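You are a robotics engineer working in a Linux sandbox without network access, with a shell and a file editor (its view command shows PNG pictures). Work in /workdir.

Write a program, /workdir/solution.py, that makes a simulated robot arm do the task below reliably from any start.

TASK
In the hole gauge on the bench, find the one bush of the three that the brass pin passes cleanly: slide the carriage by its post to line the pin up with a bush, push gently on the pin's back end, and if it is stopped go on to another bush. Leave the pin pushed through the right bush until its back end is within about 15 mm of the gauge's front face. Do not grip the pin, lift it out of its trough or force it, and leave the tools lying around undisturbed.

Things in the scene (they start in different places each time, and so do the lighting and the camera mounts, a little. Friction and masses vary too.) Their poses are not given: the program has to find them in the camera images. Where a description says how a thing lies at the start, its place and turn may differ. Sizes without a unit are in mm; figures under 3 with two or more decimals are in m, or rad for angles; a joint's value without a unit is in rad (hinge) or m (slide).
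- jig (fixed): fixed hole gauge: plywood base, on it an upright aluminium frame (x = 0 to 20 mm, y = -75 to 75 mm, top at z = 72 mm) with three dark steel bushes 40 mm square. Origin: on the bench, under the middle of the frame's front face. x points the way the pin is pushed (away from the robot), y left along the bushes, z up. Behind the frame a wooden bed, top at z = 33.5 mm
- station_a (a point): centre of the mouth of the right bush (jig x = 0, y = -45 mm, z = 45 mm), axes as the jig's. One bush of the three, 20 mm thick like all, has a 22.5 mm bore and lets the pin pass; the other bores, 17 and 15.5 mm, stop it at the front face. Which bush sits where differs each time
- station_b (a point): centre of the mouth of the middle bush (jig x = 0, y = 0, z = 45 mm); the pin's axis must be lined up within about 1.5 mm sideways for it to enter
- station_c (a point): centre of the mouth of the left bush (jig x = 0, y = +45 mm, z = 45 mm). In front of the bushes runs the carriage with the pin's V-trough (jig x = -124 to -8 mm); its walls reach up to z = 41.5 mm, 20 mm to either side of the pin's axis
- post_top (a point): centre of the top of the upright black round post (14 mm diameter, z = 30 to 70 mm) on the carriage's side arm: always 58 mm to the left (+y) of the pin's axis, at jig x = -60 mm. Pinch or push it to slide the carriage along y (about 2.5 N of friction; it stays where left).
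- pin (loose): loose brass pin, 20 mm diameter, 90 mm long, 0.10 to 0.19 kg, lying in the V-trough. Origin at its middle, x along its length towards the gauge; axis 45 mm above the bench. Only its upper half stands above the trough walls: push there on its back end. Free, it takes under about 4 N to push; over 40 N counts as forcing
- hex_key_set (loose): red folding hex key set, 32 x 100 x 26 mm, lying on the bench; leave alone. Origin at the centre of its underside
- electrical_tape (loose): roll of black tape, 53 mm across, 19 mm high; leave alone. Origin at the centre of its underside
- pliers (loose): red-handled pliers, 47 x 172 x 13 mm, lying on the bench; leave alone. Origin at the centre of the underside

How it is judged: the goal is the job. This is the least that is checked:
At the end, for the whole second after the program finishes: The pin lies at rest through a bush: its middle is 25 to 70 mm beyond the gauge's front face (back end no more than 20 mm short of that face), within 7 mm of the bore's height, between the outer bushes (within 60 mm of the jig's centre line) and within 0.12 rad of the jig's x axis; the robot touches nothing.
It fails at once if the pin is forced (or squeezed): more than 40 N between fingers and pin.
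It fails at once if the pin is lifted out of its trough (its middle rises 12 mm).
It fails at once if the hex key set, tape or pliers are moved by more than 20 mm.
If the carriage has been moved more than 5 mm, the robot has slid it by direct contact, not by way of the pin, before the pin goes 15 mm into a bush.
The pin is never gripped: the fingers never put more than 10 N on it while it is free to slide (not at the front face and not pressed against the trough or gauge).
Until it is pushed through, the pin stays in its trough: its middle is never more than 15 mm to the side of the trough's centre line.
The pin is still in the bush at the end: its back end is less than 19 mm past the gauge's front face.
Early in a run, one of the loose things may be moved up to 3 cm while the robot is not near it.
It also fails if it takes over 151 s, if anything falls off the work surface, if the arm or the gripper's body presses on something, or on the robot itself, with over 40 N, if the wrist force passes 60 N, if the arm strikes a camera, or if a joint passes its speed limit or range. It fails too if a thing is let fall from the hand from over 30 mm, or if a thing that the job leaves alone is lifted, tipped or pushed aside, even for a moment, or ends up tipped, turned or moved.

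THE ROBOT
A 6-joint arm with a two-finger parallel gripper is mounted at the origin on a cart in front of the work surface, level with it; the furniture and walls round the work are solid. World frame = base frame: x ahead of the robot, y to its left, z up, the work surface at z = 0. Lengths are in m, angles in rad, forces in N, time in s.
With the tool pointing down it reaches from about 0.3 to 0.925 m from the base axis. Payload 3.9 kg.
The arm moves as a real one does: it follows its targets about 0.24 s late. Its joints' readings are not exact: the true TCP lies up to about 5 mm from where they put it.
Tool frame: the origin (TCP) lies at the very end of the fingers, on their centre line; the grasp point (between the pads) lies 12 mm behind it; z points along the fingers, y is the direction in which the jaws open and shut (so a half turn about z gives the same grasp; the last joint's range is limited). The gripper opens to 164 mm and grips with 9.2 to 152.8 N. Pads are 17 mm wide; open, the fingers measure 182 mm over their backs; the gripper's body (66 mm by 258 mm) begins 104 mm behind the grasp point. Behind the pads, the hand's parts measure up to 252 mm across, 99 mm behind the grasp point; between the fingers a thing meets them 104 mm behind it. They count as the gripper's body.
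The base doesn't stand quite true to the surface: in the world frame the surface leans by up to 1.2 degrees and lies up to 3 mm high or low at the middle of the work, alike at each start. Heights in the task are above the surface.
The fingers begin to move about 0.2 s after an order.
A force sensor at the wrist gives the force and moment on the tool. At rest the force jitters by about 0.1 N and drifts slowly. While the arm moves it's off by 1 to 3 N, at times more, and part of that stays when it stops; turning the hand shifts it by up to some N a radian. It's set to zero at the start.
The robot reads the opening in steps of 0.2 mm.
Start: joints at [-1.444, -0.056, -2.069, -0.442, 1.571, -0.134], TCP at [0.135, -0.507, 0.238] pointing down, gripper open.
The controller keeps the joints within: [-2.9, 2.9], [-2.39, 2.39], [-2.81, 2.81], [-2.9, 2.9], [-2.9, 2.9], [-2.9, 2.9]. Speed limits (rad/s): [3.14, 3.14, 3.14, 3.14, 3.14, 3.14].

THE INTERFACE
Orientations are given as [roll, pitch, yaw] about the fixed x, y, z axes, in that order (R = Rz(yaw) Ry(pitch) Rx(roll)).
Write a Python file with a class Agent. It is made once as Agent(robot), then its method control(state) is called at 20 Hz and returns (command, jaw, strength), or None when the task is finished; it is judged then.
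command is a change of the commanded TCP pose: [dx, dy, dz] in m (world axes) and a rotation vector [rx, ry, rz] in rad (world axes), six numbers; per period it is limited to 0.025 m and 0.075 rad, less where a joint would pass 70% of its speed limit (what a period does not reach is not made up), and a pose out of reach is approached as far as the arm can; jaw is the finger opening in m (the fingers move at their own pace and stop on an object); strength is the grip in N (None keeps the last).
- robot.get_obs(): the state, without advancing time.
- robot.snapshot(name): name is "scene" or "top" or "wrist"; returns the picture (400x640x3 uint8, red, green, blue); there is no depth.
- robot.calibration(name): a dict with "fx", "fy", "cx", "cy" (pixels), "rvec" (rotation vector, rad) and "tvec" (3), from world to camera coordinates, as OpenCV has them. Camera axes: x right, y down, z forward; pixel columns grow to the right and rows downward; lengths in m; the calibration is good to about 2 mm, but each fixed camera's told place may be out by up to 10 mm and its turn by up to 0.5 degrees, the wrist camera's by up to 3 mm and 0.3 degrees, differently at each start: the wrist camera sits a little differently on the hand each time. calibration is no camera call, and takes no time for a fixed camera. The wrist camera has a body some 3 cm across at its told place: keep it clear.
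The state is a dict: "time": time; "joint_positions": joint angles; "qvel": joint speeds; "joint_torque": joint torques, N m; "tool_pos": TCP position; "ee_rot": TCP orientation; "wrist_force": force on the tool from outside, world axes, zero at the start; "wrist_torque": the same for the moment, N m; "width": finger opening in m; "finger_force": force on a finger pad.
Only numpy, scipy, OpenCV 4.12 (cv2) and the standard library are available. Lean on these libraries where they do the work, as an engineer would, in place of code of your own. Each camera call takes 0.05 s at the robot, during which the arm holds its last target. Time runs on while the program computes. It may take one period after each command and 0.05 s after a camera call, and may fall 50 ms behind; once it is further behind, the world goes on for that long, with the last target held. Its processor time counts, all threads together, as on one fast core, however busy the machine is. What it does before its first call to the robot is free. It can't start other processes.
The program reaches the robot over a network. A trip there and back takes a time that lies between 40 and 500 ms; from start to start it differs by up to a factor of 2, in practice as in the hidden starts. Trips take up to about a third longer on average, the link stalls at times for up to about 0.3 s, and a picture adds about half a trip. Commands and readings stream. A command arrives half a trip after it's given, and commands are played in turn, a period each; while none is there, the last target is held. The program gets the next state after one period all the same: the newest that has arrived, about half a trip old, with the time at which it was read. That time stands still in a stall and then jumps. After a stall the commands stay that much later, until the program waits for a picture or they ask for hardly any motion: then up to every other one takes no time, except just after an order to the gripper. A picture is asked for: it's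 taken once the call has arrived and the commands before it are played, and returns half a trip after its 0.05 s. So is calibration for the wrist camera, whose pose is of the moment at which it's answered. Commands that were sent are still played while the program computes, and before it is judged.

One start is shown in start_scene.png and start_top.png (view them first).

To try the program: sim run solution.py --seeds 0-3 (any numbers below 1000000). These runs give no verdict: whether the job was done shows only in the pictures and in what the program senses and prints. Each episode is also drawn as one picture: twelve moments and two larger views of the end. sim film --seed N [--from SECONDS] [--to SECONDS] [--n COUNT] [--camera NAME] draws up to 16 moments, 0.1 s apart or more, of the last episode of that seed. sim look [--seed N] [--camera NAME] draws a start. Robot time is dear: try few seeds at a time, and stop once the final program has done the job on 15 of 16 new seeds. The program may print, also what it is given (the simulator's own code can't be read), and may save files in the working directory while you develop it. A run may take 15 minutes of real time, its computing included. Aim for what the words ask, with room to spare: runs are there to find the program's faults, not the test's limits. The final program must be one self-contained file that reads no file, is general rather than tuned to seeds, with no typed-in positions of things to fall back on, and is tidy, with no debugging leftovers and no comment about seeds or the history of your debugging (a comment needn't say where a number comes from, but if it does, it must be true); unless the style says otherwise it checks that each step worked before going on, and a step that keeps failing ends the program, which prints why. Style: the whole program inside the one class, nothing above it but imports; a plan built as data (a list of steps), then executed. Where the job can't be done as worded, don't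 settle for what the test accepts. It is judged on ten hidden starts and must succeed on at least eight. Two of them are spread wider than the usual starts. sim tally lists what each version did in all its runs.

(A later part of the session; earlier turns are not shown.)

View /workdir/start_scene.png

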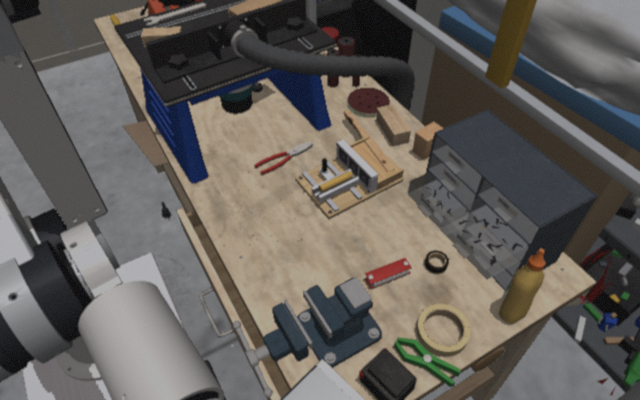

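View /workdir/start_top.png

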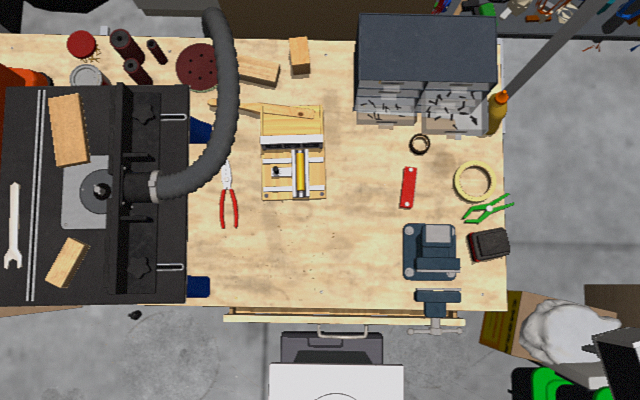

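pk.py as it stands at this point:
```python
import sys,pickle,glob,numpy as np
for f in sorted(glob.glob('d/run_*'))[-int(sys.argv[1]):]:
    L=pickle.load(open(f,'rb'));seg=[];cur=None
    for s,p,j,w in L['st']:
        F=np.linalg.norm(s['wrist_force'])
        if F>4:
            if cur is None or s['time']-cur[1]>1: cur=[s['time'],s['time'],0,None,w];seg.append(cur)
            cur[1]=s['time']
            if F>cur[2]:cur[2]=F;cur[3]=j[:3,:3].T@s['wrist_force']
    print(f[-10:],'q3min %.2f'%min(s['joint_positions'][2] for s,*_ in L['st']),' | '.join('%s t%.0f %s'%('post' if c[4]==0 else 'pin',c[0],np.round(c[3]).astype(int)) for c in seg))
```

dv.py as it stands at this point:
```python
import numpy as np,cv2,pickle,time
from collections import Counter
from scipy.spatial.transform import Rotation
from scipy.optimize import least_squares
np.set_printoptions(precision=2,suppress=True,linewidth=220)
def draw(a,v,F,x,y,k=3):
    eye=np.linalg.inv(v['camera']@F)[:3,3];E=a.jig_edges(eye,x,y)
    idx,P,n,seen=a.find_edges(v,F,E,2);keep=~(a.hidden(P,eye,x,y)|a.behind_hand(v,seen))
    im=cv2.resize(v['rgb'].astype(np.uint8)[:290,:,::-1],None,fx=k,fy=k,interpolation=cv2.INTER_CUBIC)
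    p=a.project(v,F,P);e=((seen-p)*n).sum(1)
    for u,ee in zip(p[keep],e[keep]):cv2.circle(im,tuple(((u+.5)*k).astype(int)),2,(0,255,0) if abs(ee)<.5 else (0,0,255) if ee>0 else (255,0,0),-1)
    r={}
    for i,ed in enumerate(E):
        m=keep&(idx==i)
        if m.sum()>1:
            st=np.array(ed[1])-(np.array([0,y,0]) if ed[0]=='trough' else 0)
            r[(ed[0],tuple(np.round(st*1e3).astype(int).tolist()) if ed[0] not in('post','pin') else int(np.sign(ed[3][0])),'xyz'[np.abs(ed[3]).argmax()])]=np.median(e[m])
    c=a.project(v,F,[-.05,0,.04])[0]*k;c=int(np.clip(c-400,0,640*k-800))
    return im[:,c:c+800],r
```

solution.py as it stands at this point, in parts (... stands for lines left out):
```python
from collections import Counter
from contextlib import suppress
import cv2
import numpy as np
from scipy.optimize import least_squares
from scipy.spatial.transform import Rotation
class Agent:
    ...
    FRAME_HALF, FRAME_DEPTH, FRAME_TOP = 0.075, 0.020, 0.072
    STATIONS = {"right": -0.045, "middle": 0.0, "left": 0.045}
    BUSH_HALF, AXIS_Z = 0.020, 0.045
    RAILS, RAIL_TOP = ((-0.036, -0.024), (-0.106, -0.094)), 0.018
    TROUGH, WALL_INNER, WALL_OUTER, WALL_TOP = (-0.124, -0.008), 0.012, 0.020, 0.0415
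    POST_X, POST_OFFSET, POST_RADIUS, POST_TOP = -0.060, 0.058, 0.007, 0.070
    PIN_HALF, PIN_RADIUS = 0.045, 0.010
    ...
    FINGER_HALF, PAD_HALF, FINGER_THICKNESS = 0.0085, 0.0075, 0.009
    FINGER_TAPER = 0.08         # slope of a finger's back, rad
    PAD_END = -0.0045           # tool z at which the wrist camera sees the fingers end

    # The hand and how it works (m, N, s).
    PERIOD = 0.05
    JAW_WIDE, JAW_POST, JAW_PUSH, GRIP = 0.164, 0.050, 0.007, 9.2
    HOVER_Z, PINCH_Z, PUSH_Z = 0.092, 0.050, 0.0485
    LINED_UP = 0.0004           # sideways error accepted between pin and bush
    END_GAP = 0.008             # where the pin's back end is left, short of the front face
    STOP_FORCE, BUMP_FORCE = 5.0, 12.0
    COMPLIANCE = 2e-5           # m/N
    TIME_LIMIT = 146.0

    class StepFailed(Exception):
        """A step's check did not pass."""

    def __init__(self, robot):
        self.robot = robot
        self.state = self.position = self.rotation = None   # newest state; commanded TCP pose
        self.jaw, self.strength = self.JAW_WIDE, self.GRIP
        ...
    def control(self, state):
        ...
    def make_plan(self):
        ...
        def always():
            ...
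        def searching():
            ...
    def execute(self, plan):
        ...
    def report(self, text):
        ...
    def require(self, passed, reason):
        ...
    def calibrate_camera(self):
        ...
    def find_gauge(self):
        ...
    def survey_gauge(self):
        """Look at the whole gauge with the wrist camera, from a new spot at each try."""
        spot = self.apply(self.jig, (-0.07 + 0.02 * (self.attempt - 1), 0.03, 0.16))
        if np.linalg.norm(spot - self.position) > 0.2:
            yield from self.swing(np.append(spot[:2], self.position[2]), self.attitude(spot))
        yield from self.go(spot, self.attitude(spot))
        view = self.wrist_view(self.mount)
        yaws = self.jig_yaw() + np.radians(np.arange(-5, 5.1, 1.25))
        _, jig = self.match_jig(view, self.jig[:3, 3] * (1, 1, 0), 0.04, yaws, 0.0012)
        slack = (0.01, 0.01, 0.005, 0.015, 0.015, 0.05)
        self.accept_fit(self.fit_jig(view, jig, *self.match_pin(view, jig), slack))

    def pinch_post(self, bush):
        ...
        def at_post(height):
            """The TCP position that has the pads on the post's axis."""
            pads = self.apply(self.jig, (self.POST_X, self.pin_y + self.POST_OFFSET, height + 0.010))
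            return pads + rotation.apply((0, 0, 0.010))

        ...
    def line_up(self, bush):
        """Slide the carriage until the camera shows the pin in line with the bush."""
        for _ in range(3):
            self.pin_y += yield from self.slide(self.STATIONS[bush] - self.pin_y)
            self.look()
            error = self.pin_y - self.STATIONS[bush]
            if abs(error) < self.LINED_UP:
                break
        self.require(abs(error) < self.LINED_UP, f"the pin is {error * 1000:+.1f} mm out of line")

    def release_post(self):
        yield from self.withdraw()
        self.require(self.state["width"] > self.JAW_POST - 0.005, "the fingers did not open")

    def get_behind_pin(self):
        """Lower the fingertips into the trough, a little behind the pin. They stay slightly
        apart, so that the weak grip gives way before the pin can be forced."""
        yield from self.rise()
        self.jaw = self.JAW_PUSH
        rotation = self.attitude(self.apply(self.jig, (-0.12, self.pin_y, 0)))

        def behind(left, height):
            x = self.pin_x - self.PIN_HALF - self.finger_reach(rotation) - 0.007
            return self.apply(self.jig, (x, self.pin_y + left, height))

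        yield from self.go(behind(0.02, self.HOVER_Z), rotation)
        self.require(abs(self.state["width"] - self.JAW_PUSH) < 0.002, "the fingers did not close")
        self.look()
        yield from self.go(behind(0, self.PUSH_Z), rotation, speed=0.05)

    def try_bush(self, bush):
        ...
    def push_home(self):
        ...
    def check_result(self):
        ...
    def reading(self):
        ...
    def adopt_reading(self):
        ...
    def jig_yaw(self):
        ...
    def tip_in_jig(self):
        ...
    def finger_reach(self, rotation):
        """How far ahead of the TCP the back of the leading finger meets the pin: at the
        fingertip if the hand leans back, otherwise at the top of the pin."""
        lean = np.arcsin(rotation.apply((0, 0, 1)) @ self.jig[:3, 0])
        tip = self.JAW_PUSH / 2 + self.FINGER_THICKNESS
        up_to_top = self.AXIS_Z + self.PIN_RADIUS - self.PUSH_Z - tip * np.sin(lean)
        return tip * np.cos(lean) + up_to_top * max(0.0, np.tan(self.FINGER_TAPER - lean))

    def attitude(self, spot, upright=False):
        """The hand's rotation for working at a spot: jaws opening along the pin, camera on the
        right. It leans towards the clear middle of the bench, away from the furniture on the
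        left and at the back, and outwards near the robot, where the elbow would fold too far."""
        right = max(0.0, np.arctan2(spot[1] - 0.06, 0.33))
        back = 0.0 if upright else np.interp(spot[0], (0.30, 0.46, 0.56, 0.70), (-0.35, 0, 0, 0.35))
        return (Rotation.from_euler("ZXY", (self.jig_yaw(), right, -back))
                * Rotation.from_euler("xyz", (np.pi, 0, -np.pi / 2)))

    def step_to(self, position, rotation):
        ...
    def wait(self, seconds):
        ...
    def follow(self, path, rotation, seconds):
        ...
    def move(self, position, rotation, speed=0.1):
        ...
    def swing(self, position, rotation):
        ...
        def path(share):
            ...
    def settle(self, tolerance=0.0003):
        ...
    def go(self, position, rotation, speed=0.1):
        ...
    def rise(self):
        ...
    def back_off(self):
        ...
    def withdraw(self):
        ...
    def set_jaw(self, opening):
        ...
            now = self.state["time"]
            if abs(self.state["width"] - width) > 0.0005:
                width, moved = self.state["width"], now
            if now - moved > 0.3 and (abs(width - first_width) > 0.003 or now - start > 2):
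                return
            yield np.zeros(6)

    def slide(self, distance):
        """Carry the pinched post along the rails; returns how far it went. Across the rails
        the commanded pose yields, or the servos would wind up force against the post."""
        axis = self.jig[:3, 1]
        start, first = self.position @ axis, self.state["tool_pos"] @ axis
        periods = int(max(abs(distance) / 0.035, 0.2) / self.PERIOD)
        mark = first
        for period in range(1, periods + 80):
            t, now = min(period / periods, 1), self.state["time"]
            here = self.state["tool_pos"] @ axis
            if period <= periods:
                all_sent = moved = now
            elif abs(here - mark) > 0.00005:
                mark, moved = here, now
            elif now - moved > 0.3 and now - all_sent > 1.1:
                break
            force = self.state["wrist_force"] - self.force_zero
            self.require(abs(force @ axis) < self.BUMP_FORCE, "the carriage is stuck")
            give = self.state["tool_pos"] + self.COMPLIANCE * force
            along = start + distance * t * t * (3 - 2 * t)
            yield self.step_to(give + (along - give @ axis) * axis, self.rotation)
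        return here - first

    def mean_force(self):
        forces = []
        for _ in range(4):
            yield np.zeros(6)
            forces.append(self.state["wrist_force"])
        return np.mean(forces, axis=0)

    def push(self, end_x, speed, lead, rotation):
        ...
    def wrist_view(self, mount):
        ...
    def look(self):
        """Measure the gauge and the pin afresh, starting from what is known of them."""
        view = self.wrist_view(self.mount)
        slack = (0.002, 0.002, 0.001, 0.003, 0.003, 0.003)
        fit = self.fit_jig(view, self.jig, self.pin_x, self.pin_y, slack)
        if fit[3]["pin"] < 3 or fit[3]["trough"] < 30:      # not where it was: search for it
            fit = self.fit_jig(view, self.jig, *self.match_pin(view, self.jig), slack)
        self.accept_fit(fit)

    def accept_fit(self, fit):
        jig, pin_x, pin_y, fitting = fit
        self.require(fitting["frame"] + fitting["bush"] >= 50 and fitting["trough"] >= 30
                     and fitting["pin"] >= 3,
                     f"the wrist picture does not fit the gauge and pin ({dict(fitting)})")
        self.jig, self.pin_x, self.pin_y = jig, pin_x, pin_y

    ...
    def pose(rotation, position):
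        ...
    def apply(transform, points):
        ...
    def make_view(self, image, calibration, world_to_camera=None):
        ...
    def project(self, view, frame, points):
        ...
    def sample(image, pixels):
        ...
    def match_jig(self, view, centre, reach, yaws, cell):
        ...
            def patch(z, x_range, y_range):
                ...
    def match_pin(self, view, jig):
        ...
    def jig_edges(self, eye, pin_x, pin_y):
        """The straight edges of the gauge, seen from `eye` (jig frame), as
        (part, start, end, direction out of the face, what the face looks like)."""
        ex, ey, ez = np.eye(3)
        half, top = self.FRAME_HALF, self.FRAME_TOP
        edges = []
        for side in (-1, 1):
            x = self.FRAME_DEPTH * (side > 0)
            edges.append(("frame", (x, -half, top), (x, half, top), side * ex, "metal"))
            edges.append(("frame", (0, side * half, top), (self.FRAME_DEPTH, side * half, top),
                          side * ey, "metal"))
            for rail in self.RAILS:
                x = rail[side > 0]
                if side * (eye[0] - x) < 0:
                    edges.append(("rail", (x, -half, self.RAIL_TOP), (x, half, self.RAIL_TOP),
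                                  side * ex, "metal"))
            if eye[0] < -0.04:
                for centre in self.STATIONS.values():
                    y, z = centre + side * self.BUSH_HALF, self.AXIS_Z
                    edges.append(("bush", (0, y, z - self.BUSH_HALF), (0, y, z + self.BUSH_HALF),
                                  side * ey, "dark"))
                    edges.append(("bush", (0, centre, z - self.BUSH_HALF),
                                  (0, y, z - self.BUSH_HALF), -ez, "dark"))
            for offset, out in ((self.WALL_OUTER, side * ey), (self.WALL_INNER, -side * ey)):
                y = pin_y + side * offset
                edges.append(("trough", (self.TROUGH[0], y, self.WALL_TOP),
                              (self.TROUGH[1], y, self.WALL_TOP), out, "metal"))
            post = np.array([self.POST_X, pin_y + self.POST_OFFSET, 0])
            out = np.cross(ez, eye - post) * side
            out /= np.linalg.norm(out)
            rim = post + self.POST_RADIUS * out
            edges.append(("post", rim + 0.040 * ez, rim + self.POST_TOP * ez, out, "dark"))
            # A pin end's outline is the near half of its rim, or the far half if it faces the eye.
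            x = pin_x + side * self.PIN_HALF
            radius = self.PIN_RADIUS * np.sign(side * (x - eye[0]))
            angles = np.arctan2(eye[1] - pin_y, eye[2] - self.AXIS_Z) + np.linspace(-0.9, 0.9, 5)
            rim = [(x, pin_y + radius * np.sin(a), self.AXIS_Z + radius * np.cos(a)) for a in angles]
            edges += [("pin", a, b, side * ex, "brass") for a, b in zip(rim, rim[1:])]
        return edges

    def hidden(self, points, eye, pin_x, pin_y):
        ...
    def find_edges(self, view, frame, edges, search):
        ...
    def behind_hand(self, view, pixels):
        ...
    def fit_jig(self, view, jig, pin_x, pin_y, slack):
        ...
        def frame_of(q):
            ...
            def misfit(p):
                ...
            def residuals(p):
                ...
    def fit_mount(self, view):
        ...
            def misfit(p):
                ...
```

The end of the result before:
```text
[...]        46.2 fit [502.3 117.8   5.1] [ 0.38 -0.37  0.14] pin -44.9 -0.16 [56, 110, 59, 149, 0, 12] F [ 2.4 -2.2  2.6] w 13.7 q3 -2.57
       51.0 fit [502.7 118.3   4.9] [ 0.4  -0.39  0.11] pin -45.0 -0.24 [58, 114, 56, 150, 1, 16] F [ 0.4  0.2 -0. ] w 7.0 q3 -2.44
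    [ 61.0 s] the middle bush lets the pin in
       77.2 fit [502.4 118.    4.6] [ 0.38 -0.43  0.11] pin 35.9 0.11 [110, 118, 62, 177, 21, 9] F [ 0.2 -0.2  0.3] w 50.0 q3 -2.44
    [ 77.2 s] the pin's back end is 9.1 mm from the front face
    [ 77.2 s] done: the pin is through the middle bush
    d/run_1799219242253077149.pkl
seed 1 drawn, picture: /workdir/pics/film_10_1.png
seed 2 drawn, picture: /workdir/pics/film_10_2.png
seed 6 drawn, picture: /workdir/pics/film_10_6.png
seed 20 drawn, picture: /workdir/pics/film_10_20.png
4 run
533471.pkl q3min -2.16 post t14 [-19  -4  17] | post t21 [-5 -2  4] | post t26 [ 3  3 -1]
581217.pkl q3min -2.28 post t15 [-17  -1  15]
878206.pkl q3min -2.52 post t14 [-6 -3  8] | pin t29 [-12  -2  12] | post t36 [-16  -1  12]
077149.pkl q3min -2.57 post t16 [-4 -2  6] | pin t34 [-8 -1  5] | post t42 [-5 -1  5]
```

```bash
cd /workdir; python3 - <<'E'
s=open('solution.py').read()
def rep(a,b):
    global s
    assert s.count(a)==1,a
    s=s.replace(a,b)
def between(a,b,new):
    global s
    i=s.index(a);j=s.index(b,i);s=s[:i]+new+s[j:]
between('    def slide(self','    def mean_force','''    def slide(self, distance):
        """Carry the pinched post along the rails; returns how far it went. Across the rails
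        the commanded pose yields, or the servos would wind up force against the post.
        Where friction keeps the arm short of its target for long, the target is moved on."""
        axis = self.jig[:3, 1]
        start = self.state["tool_pos"] @ axis
        periods = int(max(abs(distance) / 0.035, 0.2) / self.PERIOD)
        extra = 0.0
        for period in range(1, periods + 160):
            t, now = min(period / periods, 1), self.state["time"]
            short = start + distance - self.state["tool_pos"] @ axis
            if period <= periods:
                last_order = now
            elif short * np.sign(distance) < 0.00015:
                break
            elif now - last_order > 2.0:
                extra, last_order = extra + short, now
            force = self.state["wrist_force"] - self.force_zero
            self.require(abs(force @ axis) < self.BUMP_FORCE, "the carriage is stuck")
            give = self.state["tool_pos"] + self.COMPLIANCE * force
            along = start + distance * t * t * (3 - 2 * t) + extra
            yield self.step_to(give + (along - give @ axis) * axis, self.rotation)
        return distance - short

''')
between('        for _ in range(3):\n            self.pin_y +=','    def release_post','''        for _ in range(3):
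            self.pin_y += yield from self.slide(self.STATIONS[bush] - self.pin_y)
            self.look()
            error = self.pin_y - self.STATIONS[bush]
            if abs(error) < self.LINE_AIM:
                break
        self.require(abs(error) < self.LINE_LIMIT, f"the pin is {error * 1000:+.1f} mm out of line")

''')
rep('''    LINED_UP = 0.0004           # sideways error accepted between pin and bush
''','''    PINCH_X = POST_X - 0.0005   # where the closing pads meet the post evenly
    LINE_AIM, LINE_LIMIT = 0.0005, 0.0009   # sideways error of the pin: aimed for, accepted
''')
rep('(self.POST_X, self.pin_y + self.POST_OFFSET, height + 0.010))','(self.PINCH_X, self.pin_y + self.POST_OFFSET, height + 0.010))')
open('solution.py','w').write(s)
E
cat solution.py wrap.txt > dev.py; sim run dev.py --seeds 6,22,36,4; python3 pk.py 4
```

```text
seed 6: ran (66.47 s, 0.76 s of it while the program computed)
  peaks (forces smoothed over 0.04 s; joint_speed as a share of its limit): {'wrist_N': 14.19, 'joint_speed': 0.22}
  printed:
       mount [-1.3  0.8 -0.4] 30 [ 0.0745  0.0159 -0.2332]
       9.1 fit [661.4 125.3   4.6] [-0.04 -0.61 -3.37] pin -73.0 20.86 [132, 144, 80, 140, 12, 16] F [0.  0.1 0.7] w 164.0 q3 -2.15
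       11.6 fit [661.6 125.3   4.4] [-0.08 -0.54 -3.28] pin -73.1 20.72 [92, 108, 17, 138, 12, 13] F [-0.2 -0.5  0.4] w 50.0 q3 -2.11
       18.2 fit [661.6 125.6   4.6] [-0.06 -0.52 -3.31] pin -73.2 -45.37 [40, 114, 24, 138, 0, 12] F [ 0.9  2.8 -2.7] w 13.9 q3 -2.16
       22.5 fit [662.1 125.9   4.1] [ 0.06 -0.63 -3.3 ] pin -73.0 -45.01 [62, 73, 26, 135, 0, 11] F [-0.   0.1 -0.1] w 7.0 q3 -2.30
    [ 31.3 s] the right bush stops the pin
       34.4 fit [661.7 125.7   4.2] [ 0.07 -0.56 -3.29] pin -45.1 -45.07 [94, 112, 36, 138, 12, 16] F [-0.  -0.2  0.6] w 50.0 q3 -2.12
       40.1 fit [661.3 125.2   5.4] [ 0.08 -0.52 -3.29] pin -45.2 0.06 [60, 116, 52, 122, 0, 15] F [ 1.1 -3.   2.5] w 13.9 q3 -2.13
       44.1 fit [661.6 125.5   5. ] [ 0.17 -0.63 -3.35] pin -45.0 0.21 [106, 115, 46, 135, 0, 13] F [ 0.3 -0.2  0.1] w 7.0 q3 -2.23
    [ 52.2 s] the middle bush lets the pin in
       64.4 fit [661.4 125.5   4.9] [ 0.12 -0.59 -3.34] pin 37.4 0.25 [118, 124, 76, 167, 12, 8] F [-0.1  0.   0.1] w 50.0 q3 -2.20
    [ 64.4 s] the pin's back end is 7.6 mm from the front face
    [ 64.4 s] done: the pin is through the middle bush
    d/run_1799219369706836737.pkl
seed 22: ran (70.08 s, 0.76 s of it while the program computed)
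  peaks (forces smoothed over 0.04 s; joint_speed as a share of its limit): {'wrist_N': 14.94, 'joint_speed': 0.21}
  printed:
       mount [-1.8  0.5  2.8] 30 [ 0.0745  0.0159 -0.2332]
       9.1 fit [627.3 132.9   4.8] [-0.4  -0.55  3.15] pin -73.8 24.77 [136, 126, 75, 136, 17, 16] F [-0.5  0.  -0. ] w 164.0 q3 -2.13
       11.7 fit [627.6 133.1   5.1] [-0.37 -0.49  3.18] pin -74.1 24.40 [74, 108, 19, 129, 12, 14] F [-0.1 -0.1  0.1] w 50.0 q3 -2.19
       18.1 fit [627.7 133.6   4.3] [-0.36 -0.46  3.21] pin -73.9 -45.42 [54, 113, 24, 129, 0, 9] F [ 5.4  2.9 -0.6] w 13.9 q3 -2.21
       22.6 fit [627.9 133.9   3.7] [-0.25 -0.55  3.15] pin -73.9 -45.07 [64, 67, 24, 131, 0, 11] F [-0.1 -0.3 -0.1] w 7.0 q3 -2.37
    [ 32.1 s] the right bush stops the pin
       35.5 fit [627.6 133.6   4.1] [-0.2  -0.46  3.19] pin -45.1 -45.24 [94, 107, 35, 129, 12, 16] F [-0.1 -0.3 -0. ] w 50.0 q3 -2.18
       42.2 fit [627.7 133.6   4.5] [-0.17 -0.42  3.28] pin -45.2 0.29 [89, 112, 32, 134, 0, 16] F [ 0.9 -2.7  2.5] w 13.9 q3 -2.21
       46.4 fit [627.7 133.7   4.3] [-0.12 -0.54  3.26] pin -45.0 0.48 [93, 114, 60, 136, 0, 13] F [-0.2  0.   0.2] w 7.0 q3 -2.30
    [ 54.9 s] the middle bush lets the pin in
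       68.0 fit [627.4 133.5   4.5] [-0.09 -0.49  3.23] pin 36.1 0.35 [118, 126, 54, 170, 13, 11] F [ 0.1 -0.   0.2] w 50.0 q3 -2.18
    [ 68.0 s] the pin's back end is 8.9 mm from the front face
    [ 68.0 s] done: the pin is through the middle bush
    d/run_1799219376824954618.pkl
seed 36: ran (31.84 s, 0.57 s of it while the program computed)
  peaks (forces smoothed over 0.04 s; joint_speed as a share of its limit): {'wrist_N': 21.75, 'joint_speed': 0.28}
  printed:
       mount [-0.2  1.   3.3] 30 [ 0.0745  0.0159 -0.2332]
       8.6 fit [490.  -70.8   0.7] [-0.09  0.2  -2.48] pin -63.9 12.51 [107, 0, 62, 140, 12, 13] F [-0.2 -0.  -0.2] w 164.0 q3 -2.36
       11.2 fit [490.  -69.9   1.4] [-0.05  0.14 -2.51] pin -64.1 11.83 [100, 29, 51, 162, 12, 13] F [-0.2  0.1 -0.1] w 50.0 q3 -2.54
       19.6 fit [490.2 -69.3   1.5] [-0.05  0.11 -2.53] pin -64.2 -45.50 [52, 25, 24, 127, 0, 15] F [1.  2.4 6. ] w 13.9 q3 -2.59
       23.8 fit [490.3 -68.7   1.5] [-0.04  0.09 -2.52] pin -64.2 -45.17 [55, 26, 22, 133, 0, 13] F [ 1.1 -2.2  2.6] w 13.9 q3 -2.59
       28.5 fit [490.6 -68.5   1.4] [-0.04  0.   -2.46] pin -64.1 -45.19 [23, 15, 15, 166, 0, 16] F [ 0.1  0.2 -0.2] w 7.0 q3 -2.48
    [ 28.5 s] get_behind_pin, try 1 of 2: the wrist picture does not fit the gauge and pin ({'frame': 23, 'rail': 15, 'bush': 15, 'trough': 166, 'pin': 16})
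       29.6 fit [490.6 -68.    1.5] [-0.04  0.01 -2.46] pin -64.0 -45.75 [26, 15, 16, 166, 0, 16] F [-0.2  0.1 -0.3] w 7.0 q3 -2.48
    [ 29.6 s] get_behind_pin, try 2 of 2: the wrist picture does not fit the gauge and pin ({'frame': 26, 'rail': 16, 'bush': 15, 'trough': 166, 'pin': 16})
    [ 29.6 s] giving up: get_behind_pin keeps failing
    d/run_1799219329025012651.pkl
seed 4: ran (46.9 s, 0.56 s of it while the program computed)
  peaks (forces smoothed over 0.04 s; joint_speed as a share of its limit): {'wrist_N': 14.03, 'joint_speed': 0.29}
  printed:
       mount [-0.5 -0.   4. ] 30 [ 0.0745  0.0159 -0.2332]
       8.5 fit [569.  -30.4   2.8] [ 0.39 -0.35 -9.81] pin -58.1 -19.32 [127, 144, 111, 170, 24, 14] F [ 0.5  0.4 -0.1] w 164.0 q3 -2.28
       10.9 fit [569.1 -30.5   3. ] [ 0.4  -0.38 -9.82] pin -58.3 -19.33 [110, 123, 42, 142, 14, 16] F [-0.1  0.3  0.3] w 50.0 q3 -2.33
       18.0 fit [569.3 -30.4   2.7] [ 0.44 -0.43 -9.81] pin -58.5 -45.14 [82, 105, 20, 136, 0, 14] F [-3.1  3.7  9.3] w 13.9 q3 -2.38
       22.1 fit [569.7 -30.1   2.3] [ 0.45 -0.44 -9.87] pin -57.8 -45.34 [58, 69, 16, 170, 0, 6] F [0.3 0.7 0.3] w 7.0 q3 -2.47
    [ 31.9 s] the right bush lets the pin in
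       44.8 fit [569.6 -30.    1.5] [ 0.43 -0.44 -9.83] pin 36.7 -45.32 [66, 63, 6, 176, 2, 8] F [ 0.   0.5 -0.1] w 50.0 q3 -2.35
    [ 44.8 s] the pin's back end is 8.3 mm from the front face
    [ 44.8 s] done: the pin is through the right bush
    d/run_1799219344999684037.pkl
seed 4 drawn, picture: /workdir/pics/film_14_4.png
seed 6 drawn, picture: /workdir/pics/film_14_6.png
seed 22 drawn, picture: /workdir/pics/film_14_22.png
seed 36 drawn, picture: /workdir/pics/film_14_36.png
4 run
012651.pkl q3min -2.60 post t14 [ 14   3 -16]
684037.pkl q3min -2.53 post t15 [-6  3 12]
836737.pkl q3min -2.35 post t14 [-6 -2  9] | pin t31 [-11  -1   9] | post t37 [-8 -2 11]
954618.pkl q3min -2.42 post t15 [-15   0   5] | pin t31 [-12  -1   9] | post t38 [-9 -3 11]
```

```bash
cd /workdir; cat > t5.py <<'E'
from dv import *
import sys,glob,solution
a=solution.Agent(None)
L=pickle.load(open(glob.glob('d/run_*'+sys.argv[1]+'*')[0],'rb'));out=[]
for i in map(int,sys.argv[2:]):
    v,arg,r=L['views'][i];v={**a.make_view(v['rgb'],dict(fx=1,fy=1,cx=0,cy=0),v['camera']),'K':v['K'],'tool':v['tool'],'width':v['width']}
    print(arg[0][:3,3]*1e3,arg[1:3]);out.append(draw(a,v,*r[:3])[0])
cv2.imwrite('m.png',np.vstack([np.hstack(out[:2]),np.hstack(out[2:4])]))
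E
python3 t5.py 012651 0 1 2 4
```

View /workdir/m.png

```text
[490.94 -70.41   0.  ] (np.float64(-0.06599999999999992), np.float64(0.007000000000000076))
[489.96 -70.76   0.74] (np.float64(-0.06388402172409614), np.float64(0.012507142659148925))
[489.98 -69.92   1.42] (np.float64(-0.06407357219661469), np.float64(-0.04485136382178943))
[490.28 -68.67   1.47] (np.float64(-0.06419638256344277), np.float64(-0.04516823301198626))
```

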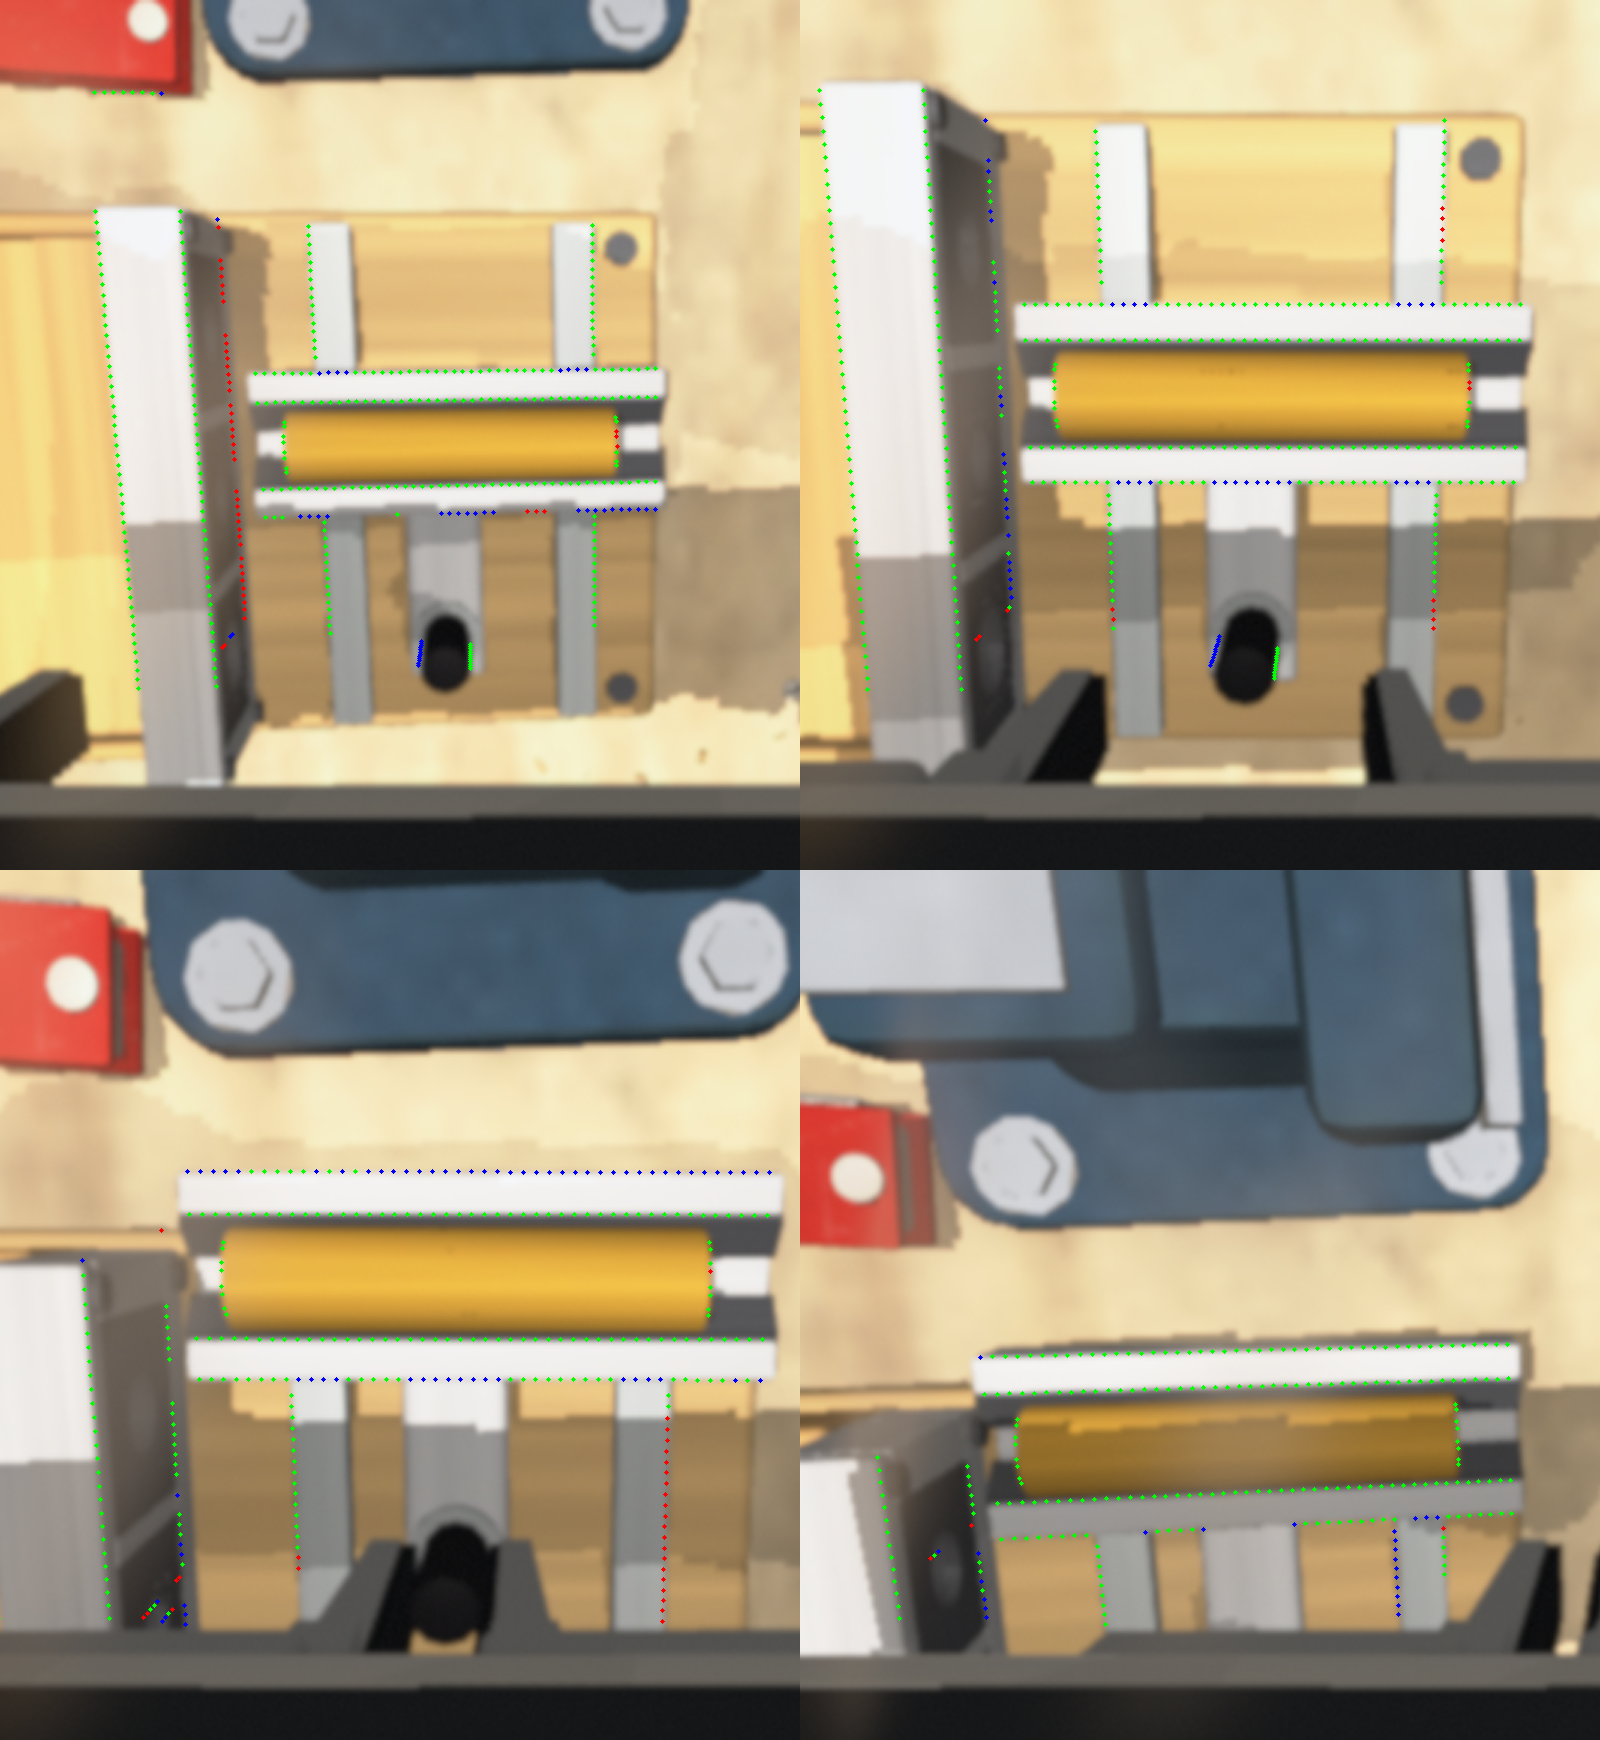

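```bash
cd /workdir; python3 - <<'E'
s=open('solution.py').read()
def rep(a,b):
    global s
    assert s.count(a)==1,a
    s=s.replace(a,b)
def between(a,b,new):
    global s
    i=s.index(a);j=s.index(b,i);s=s[:i]+new+s[j:]
between('        spot = self.apply(self.jig, (-0.07 + 0.02','        view = self.wrist_view(self.mount)\n        yaws','''        eye = self.apply(self.jig, (-0.11 + 0.02 * (self.attempt - 1), -0.075, 0.39))
        rotation = self.attitude(self.apply(self.jig, (-0.04, 0.03, 0)), least_right=0.27)
        spot = eye - rotation.apply(np.linalg.inv(self.mount)[:3, 3])
        if np.linalg.norm(spot - self.position) > 0.2:
            yield from self.swing(np.append(spot[:2], self.position[2]), rotation)
        yield from self.go(spot, rotation)
''')
rep('(1, 1, 0), 0.04, yaws','(1, 1, 0), 0.03, yaws')
rep('spot, upright=False):','spot, upright=False, least_right=0.0):')
rep('right = max(0.0, np','right = max(least_right, np')
rep('''            edges.append(("frame", (0, side * half, top)''','''            edges.append(("side", (0, side * half, top)''')
rep('''edges.append(("bush", (0, y, z - self.BUSH_HALF)''','''edges.append(("side", (0, y, z - self.BUSH_HALF)''')
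rep('''edges.append(("bush", (0, centre''','''edges.append(("frame", (0, centre''')
rep('''what the face looks like)."""''','''what the face looks like).
        The parts called "side" are those that fix where the frame and bushes lie sideways."""''')
between('        self.require(fitting["frame"] +','        self.jig, self.pin_x, self.pin_y = jig','''        self.require(all(fitting[part] >= least for part, least in self.LEAST_POINTS.items()),
                     f"the wrist picture does not fit the gauge and pin ({dict(fitting)})")
''')
rep('''fit[3]["pin"] < 3 or fit[3]["trough"] < 30:      # not where it was: search for it
''','''any(fit[3][part] < self.LEAST_POINTS[part] for part in ("pin", "trough")):
''')
rep('''starting from what is known of them."""''','''starting from what is known of them;
        search for the pin if it is not where it was."""''')
rep('''    class StepFailed''','''    # Edge points of each part that must fit for a wrist picture to be believed.
    LEAST_POINTS = {"frame": 20, "side": 20, "trough": 30, "pin": 3}

    class StepFailed''')
open('solution.py','w').write(s)
E
sed -i "s/'frame','bush'/'frame','side'/" wrap.txt
cat > t6.py <<'E'
from dv import *
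import sys,glob,solution
a=solution.Agent(None)
for f in sorted(glob.glob('d/run_*'))[3:]:
    L=pickle.load(open(f,'rb'));o=[];prev=None
    for v,arg,r in L['views']:
        v={**a.make_view(v['rgb'],dict(fx=1,fy=1,cx=0,cy=0),v['camera']),'K':v['K'],'tool':v['tool'],'width':v['width']}
        if '012651' in f:
            F=arg[0].copy();F[1,3]=-.0385 if prev is None else prev;arg=(F,arg[1],arg[2]-(F[1,3]-arg[0][1,3]),(.01,.01,.005,.015,.015,.05))
        r=a.fit_jig(v,*arg);prev=r[0][1,3];o.append('%d/%d'%(r[3]['frame'],r[3]['side'])+(' y%.1f'%(prev*1e3) if '012651' in f else ''))
    print(f[-10:],*o)
E
python3 t6.py
```

```text
064002.pkl 166/105 133/87 163/100 77/82 31/31 126/87 117/82 66/82 143/98
533471.pkl 164/112 119/84 85/69 84/71 90/72 88/73 85/71 85/72
581217.pkl 154/112 163/103 109/77 112/75 85/56 80/56
878206.pkl 126/105 123/101 66/75 64/56 113/76 98/88 96/92 129/86
077149.pkl 143/106 160/100 76/81 50/54 118/83 84/82 87/85 132/96
012651.pkl 116/95 y-44.6 151/88 y-44.2 67/56 y-43.7 72/56 y-43.7 38/22 y-43.5 38/24 y-43.5
684037.pkl 167/104 145/88 109/78 73/54 76/53
836737.pkl 164/112 118/82 84/70 84/51 127/79 95/81 127/94 149/93
954618.pkl 153/109 97/85 92/75 75/56 127/74 118/83 113/94 146/98
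```

```bash
cd /workdir; sed -i 's/"frame": 20, "side": 20/"frame": 15, "side": 15/; s/behind(0.02, self.HOVER_Z)/behind(0.03, self.HOVER_Z)/' solution.py; cat solution.py wrap.txt > dev.py; sim run dev.py --seeds 36,7,35,28; python3 pk.py 4
```

```text
seed 36: ran (102.61 s, 1.09 s of it while the program computed)
  peaks (forces smoothed over 0.04 s; joint_speed as a share of its limit): {'wrist_N': 14.65, 'joint_speed': 0.25}
  printed:
       mount [-0.2  1.   3.3] 30 [ 0.0745  0.0159 -0.2332]
       8.5 fit [492.9 -13.4   1.5] [ 0.15 -0.25 -2.51] pin -63.9 -45.19 [127, 1, 28, 154, 12, 16] F [-0.   0.2 -0. ] w 164.0 q3 -2.42
    [  8.5 s] survey_gauge, try 1 of 3: the wrist picture does not fit the gauge and pin ({'frame': 127, 'trough': 154, 'post': 12, 'pin': 16, 'rail': 28, 'side': 1})
       10.7 fit [492.1 -18.9   2.1] [ 0.24 -0.08 -2.48] pin -63.8 -39.72 [139, 1, 75, 147, 14, 16] F [-0.3  0.2 -0.4] w 164.0 q3 -2.39
    [ 10.7 s] survey_gauge, try 2 of 3: the wrist picture does not fit the gauge and pin ({'frame': 139, 'rail': 75, 'trough': 147, 'post': 14, 'pin': 16, 'side': 1})
       13.0 fit [491.  -44.9   1.8] [-0.05 -0.13 -2.53] pin -63.7 -13.91 [122, 84, 68, 146, 17, 16] F [-0.1  0.2 -0.2] w 164.0 q3 -2.35
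       15.9 fit [491.1 -44.3   2.4] [-0.03 -0.17 -2.56] pin -63.8 -13.80 [151, 88, 62, 162, 12, 16] F [-0.1  0.1 -0.1] w 50.0 q3 -2.54
       22.9 fit [491.2 -44.    2.6] [-0.01 -0.16 -2.52] pin -63.8 -45.43 [107, 78, 38, 148, 0, 16] F [-2.8  2.8  5. ] w 13.9 q3 -2.59
       27.6 fit [491.6 -43.9   2.5] [-0.   -0.2  -2.49] pin -63.9 -45.62 [60, 56, 33, 167, 0, 16] F [-0.5  0.1  0.1] w 7.0 q3 -2.49
    [ 37.5 s] the right bush stops the pin
       41.2 fit [491.2 -44.1   2.1] [-0.02 -0.17 -2.53] pin -45.3 -45.45 [105, 75, 36, 161, 12, 14] F [-0.3  0.  -0.2] w 50.0 q3 -2.54
       47.5 fit [491.1 -44.1   2.9] [ 0.02 -0.17 -2.52] pin -45.1 0.09 [139, 95, 79, 151, 0, 16] F [-1.8 -2.3  9. ] w 13.9 q3 -2.59
       52.0 fit [491.6 -44.1   2.5] [ 0.03 -0.21 -2.53] pin -45.2 -0.01 [115, 88, 58, 162, 0, 16] F [-0.2  0.2  0.1] w 7.0 q3 -2.45
    [ 59.3 s] the middle bush stops the pin
       63.0 fit [491.1 -44.3   2.5] [ 0.03 -0.21 -2.55] pin -45.2 -0.01 [155, 98, 77, 150, 12, 14] F [-0.2  0.  -0.3] w 50.0 q3 -2.54
       71.3 fit [491.2 -44.1   3.1] [ 0.03 -0.19 -2.54] pin -45.1 45.08 [99, 72, 46, 122, 0, 16] F [ 0.2 -2.5  5. ] w 13.9 q3 -2.58
       75.7 fit [491.6 -44.3   2.5] [ 0.02 -0.24 -2.51] pin -45.1 45.30 [140, 88, 74, 169, 0, 16] F [-0.5  0.   0. ] w 7.0 q3 -2.45
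    [ 85.3 s] the left bush lets the pin in
       100.3 fit [491.2 -44.4   2.7] [ 0.02 -0.23 -2.53] pin 36.8 45.25 [147, 101, 80, 167, 6, 12] F [-0.2 -0.1  0.1] w 50.0 q3 -2.44
    [100.3 s] the pin's back end is 8.2 mm from the front face
    [100.3 s] done: the pin is through the left bush
    d/run_1799219598074712125.pkl
seed 7: ran (17.32 s, 0.53 s of it while the program computed)
  peaks (forces smoothed over 0.04 s; joint_speed as a share of its limit): {'wrist_N': 1.13, 'joint_speed': 0.23}
  printed:
       mount [-1.5 -0.6  0.9] 30 [ 0.0745  0.0159 -0.2332]
       9.7 fit [678.8  97.6   5.6] [-0.22 -0.76 -6.59] pin -63.8 19.73 [122, 16, 79, 98, 7, 15] F [-0.2  0.   0.2] w 164.0 q3 -2.11
       12.8 fit [679.5  97.8   4.9] [-0.21 -0.71 -6.69] pin -64.1 19.29 [91, 14, 18, 85, 12, 16] F [ 0.1 -0.5 -0.2] w 50.0 q3 -2.06
    [ 12.8 s] pinch_post right, try 1 of 3: the wrist picture does not fit the gauge and pin ({'frame': 91, 'trough': 85, 'post': 12, 'pin': 16, 'rail': 18, 'side': 14})
       13.9 fit [679.5  97.8   4.9] [-0.21 -0.72 -6.69] pin -64.1 19.28 [96, 14, 19, 85, 12, 16] F [ 0.3 -0.4 -0. ] w 50.0 q3 -2.06
    [ 13.9 s] pinch_post right, try 2 of 3: the wrist picture does not fit the gauge and pin ({'frame': 96, 'rail': 19, 'trough': 85, 'post': 12, 'pin': 16, 'side': 14})
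       15.0 fit [679.5  97.7   5. ] [-0.21 -0.71 -6.68] pin -64.1 19.30 [95, 13, 19, 86, 12, 16] F [ 0.3 -0.5 -0.1] w 50.0 q3 -2.06
    [ 15.0 s] pinch_post right, try 3 of 3: the wrist picture does not fit the gauge and pin ({'frame': 95, 'rail': 19, 'trough': 86, 'post': 12, 'pin': 16, 'side': 13})
    [ 15.0 s] giving up: pinch_post right keeps failing
    d/run_1799219491239907312.pkl
seed 35: ran (22.57 s, 0.53 s of it while the program computed)
  peaks (forces smoothed over 0.04 s; joint_speed as a share of its limit): {'wrist_N': 11.66, 'joint_speed': 0.21}
  printed:
       mount [-2.8  0.4  3.7] 29 [ 0.0745  0.0159 -0.2332]
       8.7 fit [517.7 135.    4.2] [-0.2  -0.79  9.84] pin -72.2 -5.49 [132, 23, 84, 176, 18, 16] F [-0.2  0.2 -0.3] w 164.0 q3 -2.37
       11.4 fit [517.6 135.4   4.1] [-0.19 -0.7   9.87] pin -72.4 -5.99 [137, 15, 35, 139, 12, 15] F [-0.2 -0.1  0.1] w 50.0 q3 -2.45
       17.7 fit [517.5 135.5   4. ] [-0.21 -0.65  9.9 ] pin -72.3 -45.22 [77, 0, 30, 124, 0, 13] F [2.1 2.9 1.3] w 13.9 q3 -2.48
    [ 17.7 s] line_up right, try 1 of 2: the wrist picture does not fit the gauge and pin ({'frame': 77, 'rail': 30, 'trough': 124, 'pin': 13})
       18.5 fit [517.3 135.6   4.2] [-0.21 -0.63  9.9 ] pin -72.2 -45.57 [72, 0, 46, 125, 0, 12] F [1.4 2.6 2. ] w 13.9 q3 -2.48
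    [ 18.5 s] line_up right, try 2 of 2: the wrist picture does not fit the gauge and pin ({'frame': 72, 'rail': 46, 'trough': 125, 'pin': 12})
    [ 18.5 s] giving up: line_up right keeps failing
    d/run_1799219497161755705.pkl
seed 28: ran (66.13 s, 0.73 s of it while the program computed)
  peaks (forces smoothed over 0.04 s; joint_speed as a share of its limit): {'wrist_N': 13.2, 'joint_speed': 0.24}
  printed:
       mount [ 0.8 -1.2  2.9] 30 [ 0.0745  0.0159 -0.2332]
       9.0 fit [642.8 142.6   4.6] [  0.05  -0.44 -11.15] pin -71.3 -74.35 [119, 64, 57, 122, 12, 16] F [0.  0.2 0.2] w 164.0 q3 -2.19
       11.6 fit [643.2 143.3   4.4] [  0.03  -0.34 -11.16] pin -71.2 -74.70 [92, 50, 27, 124, 12, 16] F [-0.1 -0.2  0.3] w 50.0 q3 -2.22
       16.7 fit [643.4 143.4   4.6] [  0.    -0.22 -11.16] pin -71.4 -45.02 [74, 63, 20, 117, 0, 16] F [-0.  -2.7  4.1] w 13.9 q3 -2.22
       20.9 fit [643.4 143.1   4.2] [  0.03  -0.34 -11.11] pin -71.1 -44.70 [94, 57, 41, 118, 8, 13] F [ 0.1 -0.4 -0.1] w 7.0 q3 -2.37
    [ 29.9 s] the right bush stops the pin
       33.1 fit [643.2 143.2   4.6] [  0.03  -0.27 -11.08] pin -45.3 -45.07 [83, 62, 21, 138, 12, 16] F [ 0.  -0.3 -0.2] w 50.0 q3 -2.23
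       39.4 fit [643.1 143.1   5.3] [  0.03  -0.19 -11.1 ] pin -45.2 0.13 [56, 48, 19, 143, 0, 16] F [-1.6 -2.4  3.8] w 13.9 q3 -2.21
       43.4 fit [643.3 143.    4.3] [  0.04  -0.24 -11.06] pin -45.2 0.44 [104, 62, 28, 143, 10, 16] F [ 0.  -0.1 -0.1] w 7.0 q3 -2.31
    [ 51.7 s] the middle bush lets the pin in
       64.1 fit [643.  143.    4.6] [  0.03  -0.18 -11.18] pin 35.9 0.12 [106, 62, 37, 176, 12, 11] F [-0.  -0.1  0.1] w 50.0 q3 -2.25
    [ 64.1 s] the pin's back end is 9.1 mm from the front face
    [ 64.1 s] done: the pin is through the middle bush
    d/run_1799219554711105527.pkl
seed 7 drawn, picture: /workdir/pics/film_18_7.png
seed 28 drawn, picture: /workdir/pics/film_18_28.png
seed 35 drawn, picture: /workdir/pics/film_18_35.png
seed 36 drawn, picture: /workdir/pics/film_18_36.png
4 run
907312.pkl q3min -2.11 
755705.pkl q3min -2.49 post t14 [10  3 -7]
105527.pkl q3min -2.44 post t15 [ 1 -3  6] | pin t29 [-10  -2   8] | post t36 [-2 -3  7]
712125.pkl q3min -2.59 post t19 [-6  3 11] | pin t36 [-9  0  6] | post t44 [-7 -3 13] | pin t58 [-9 -1  5] | post t66 [-5 -3 11]
```

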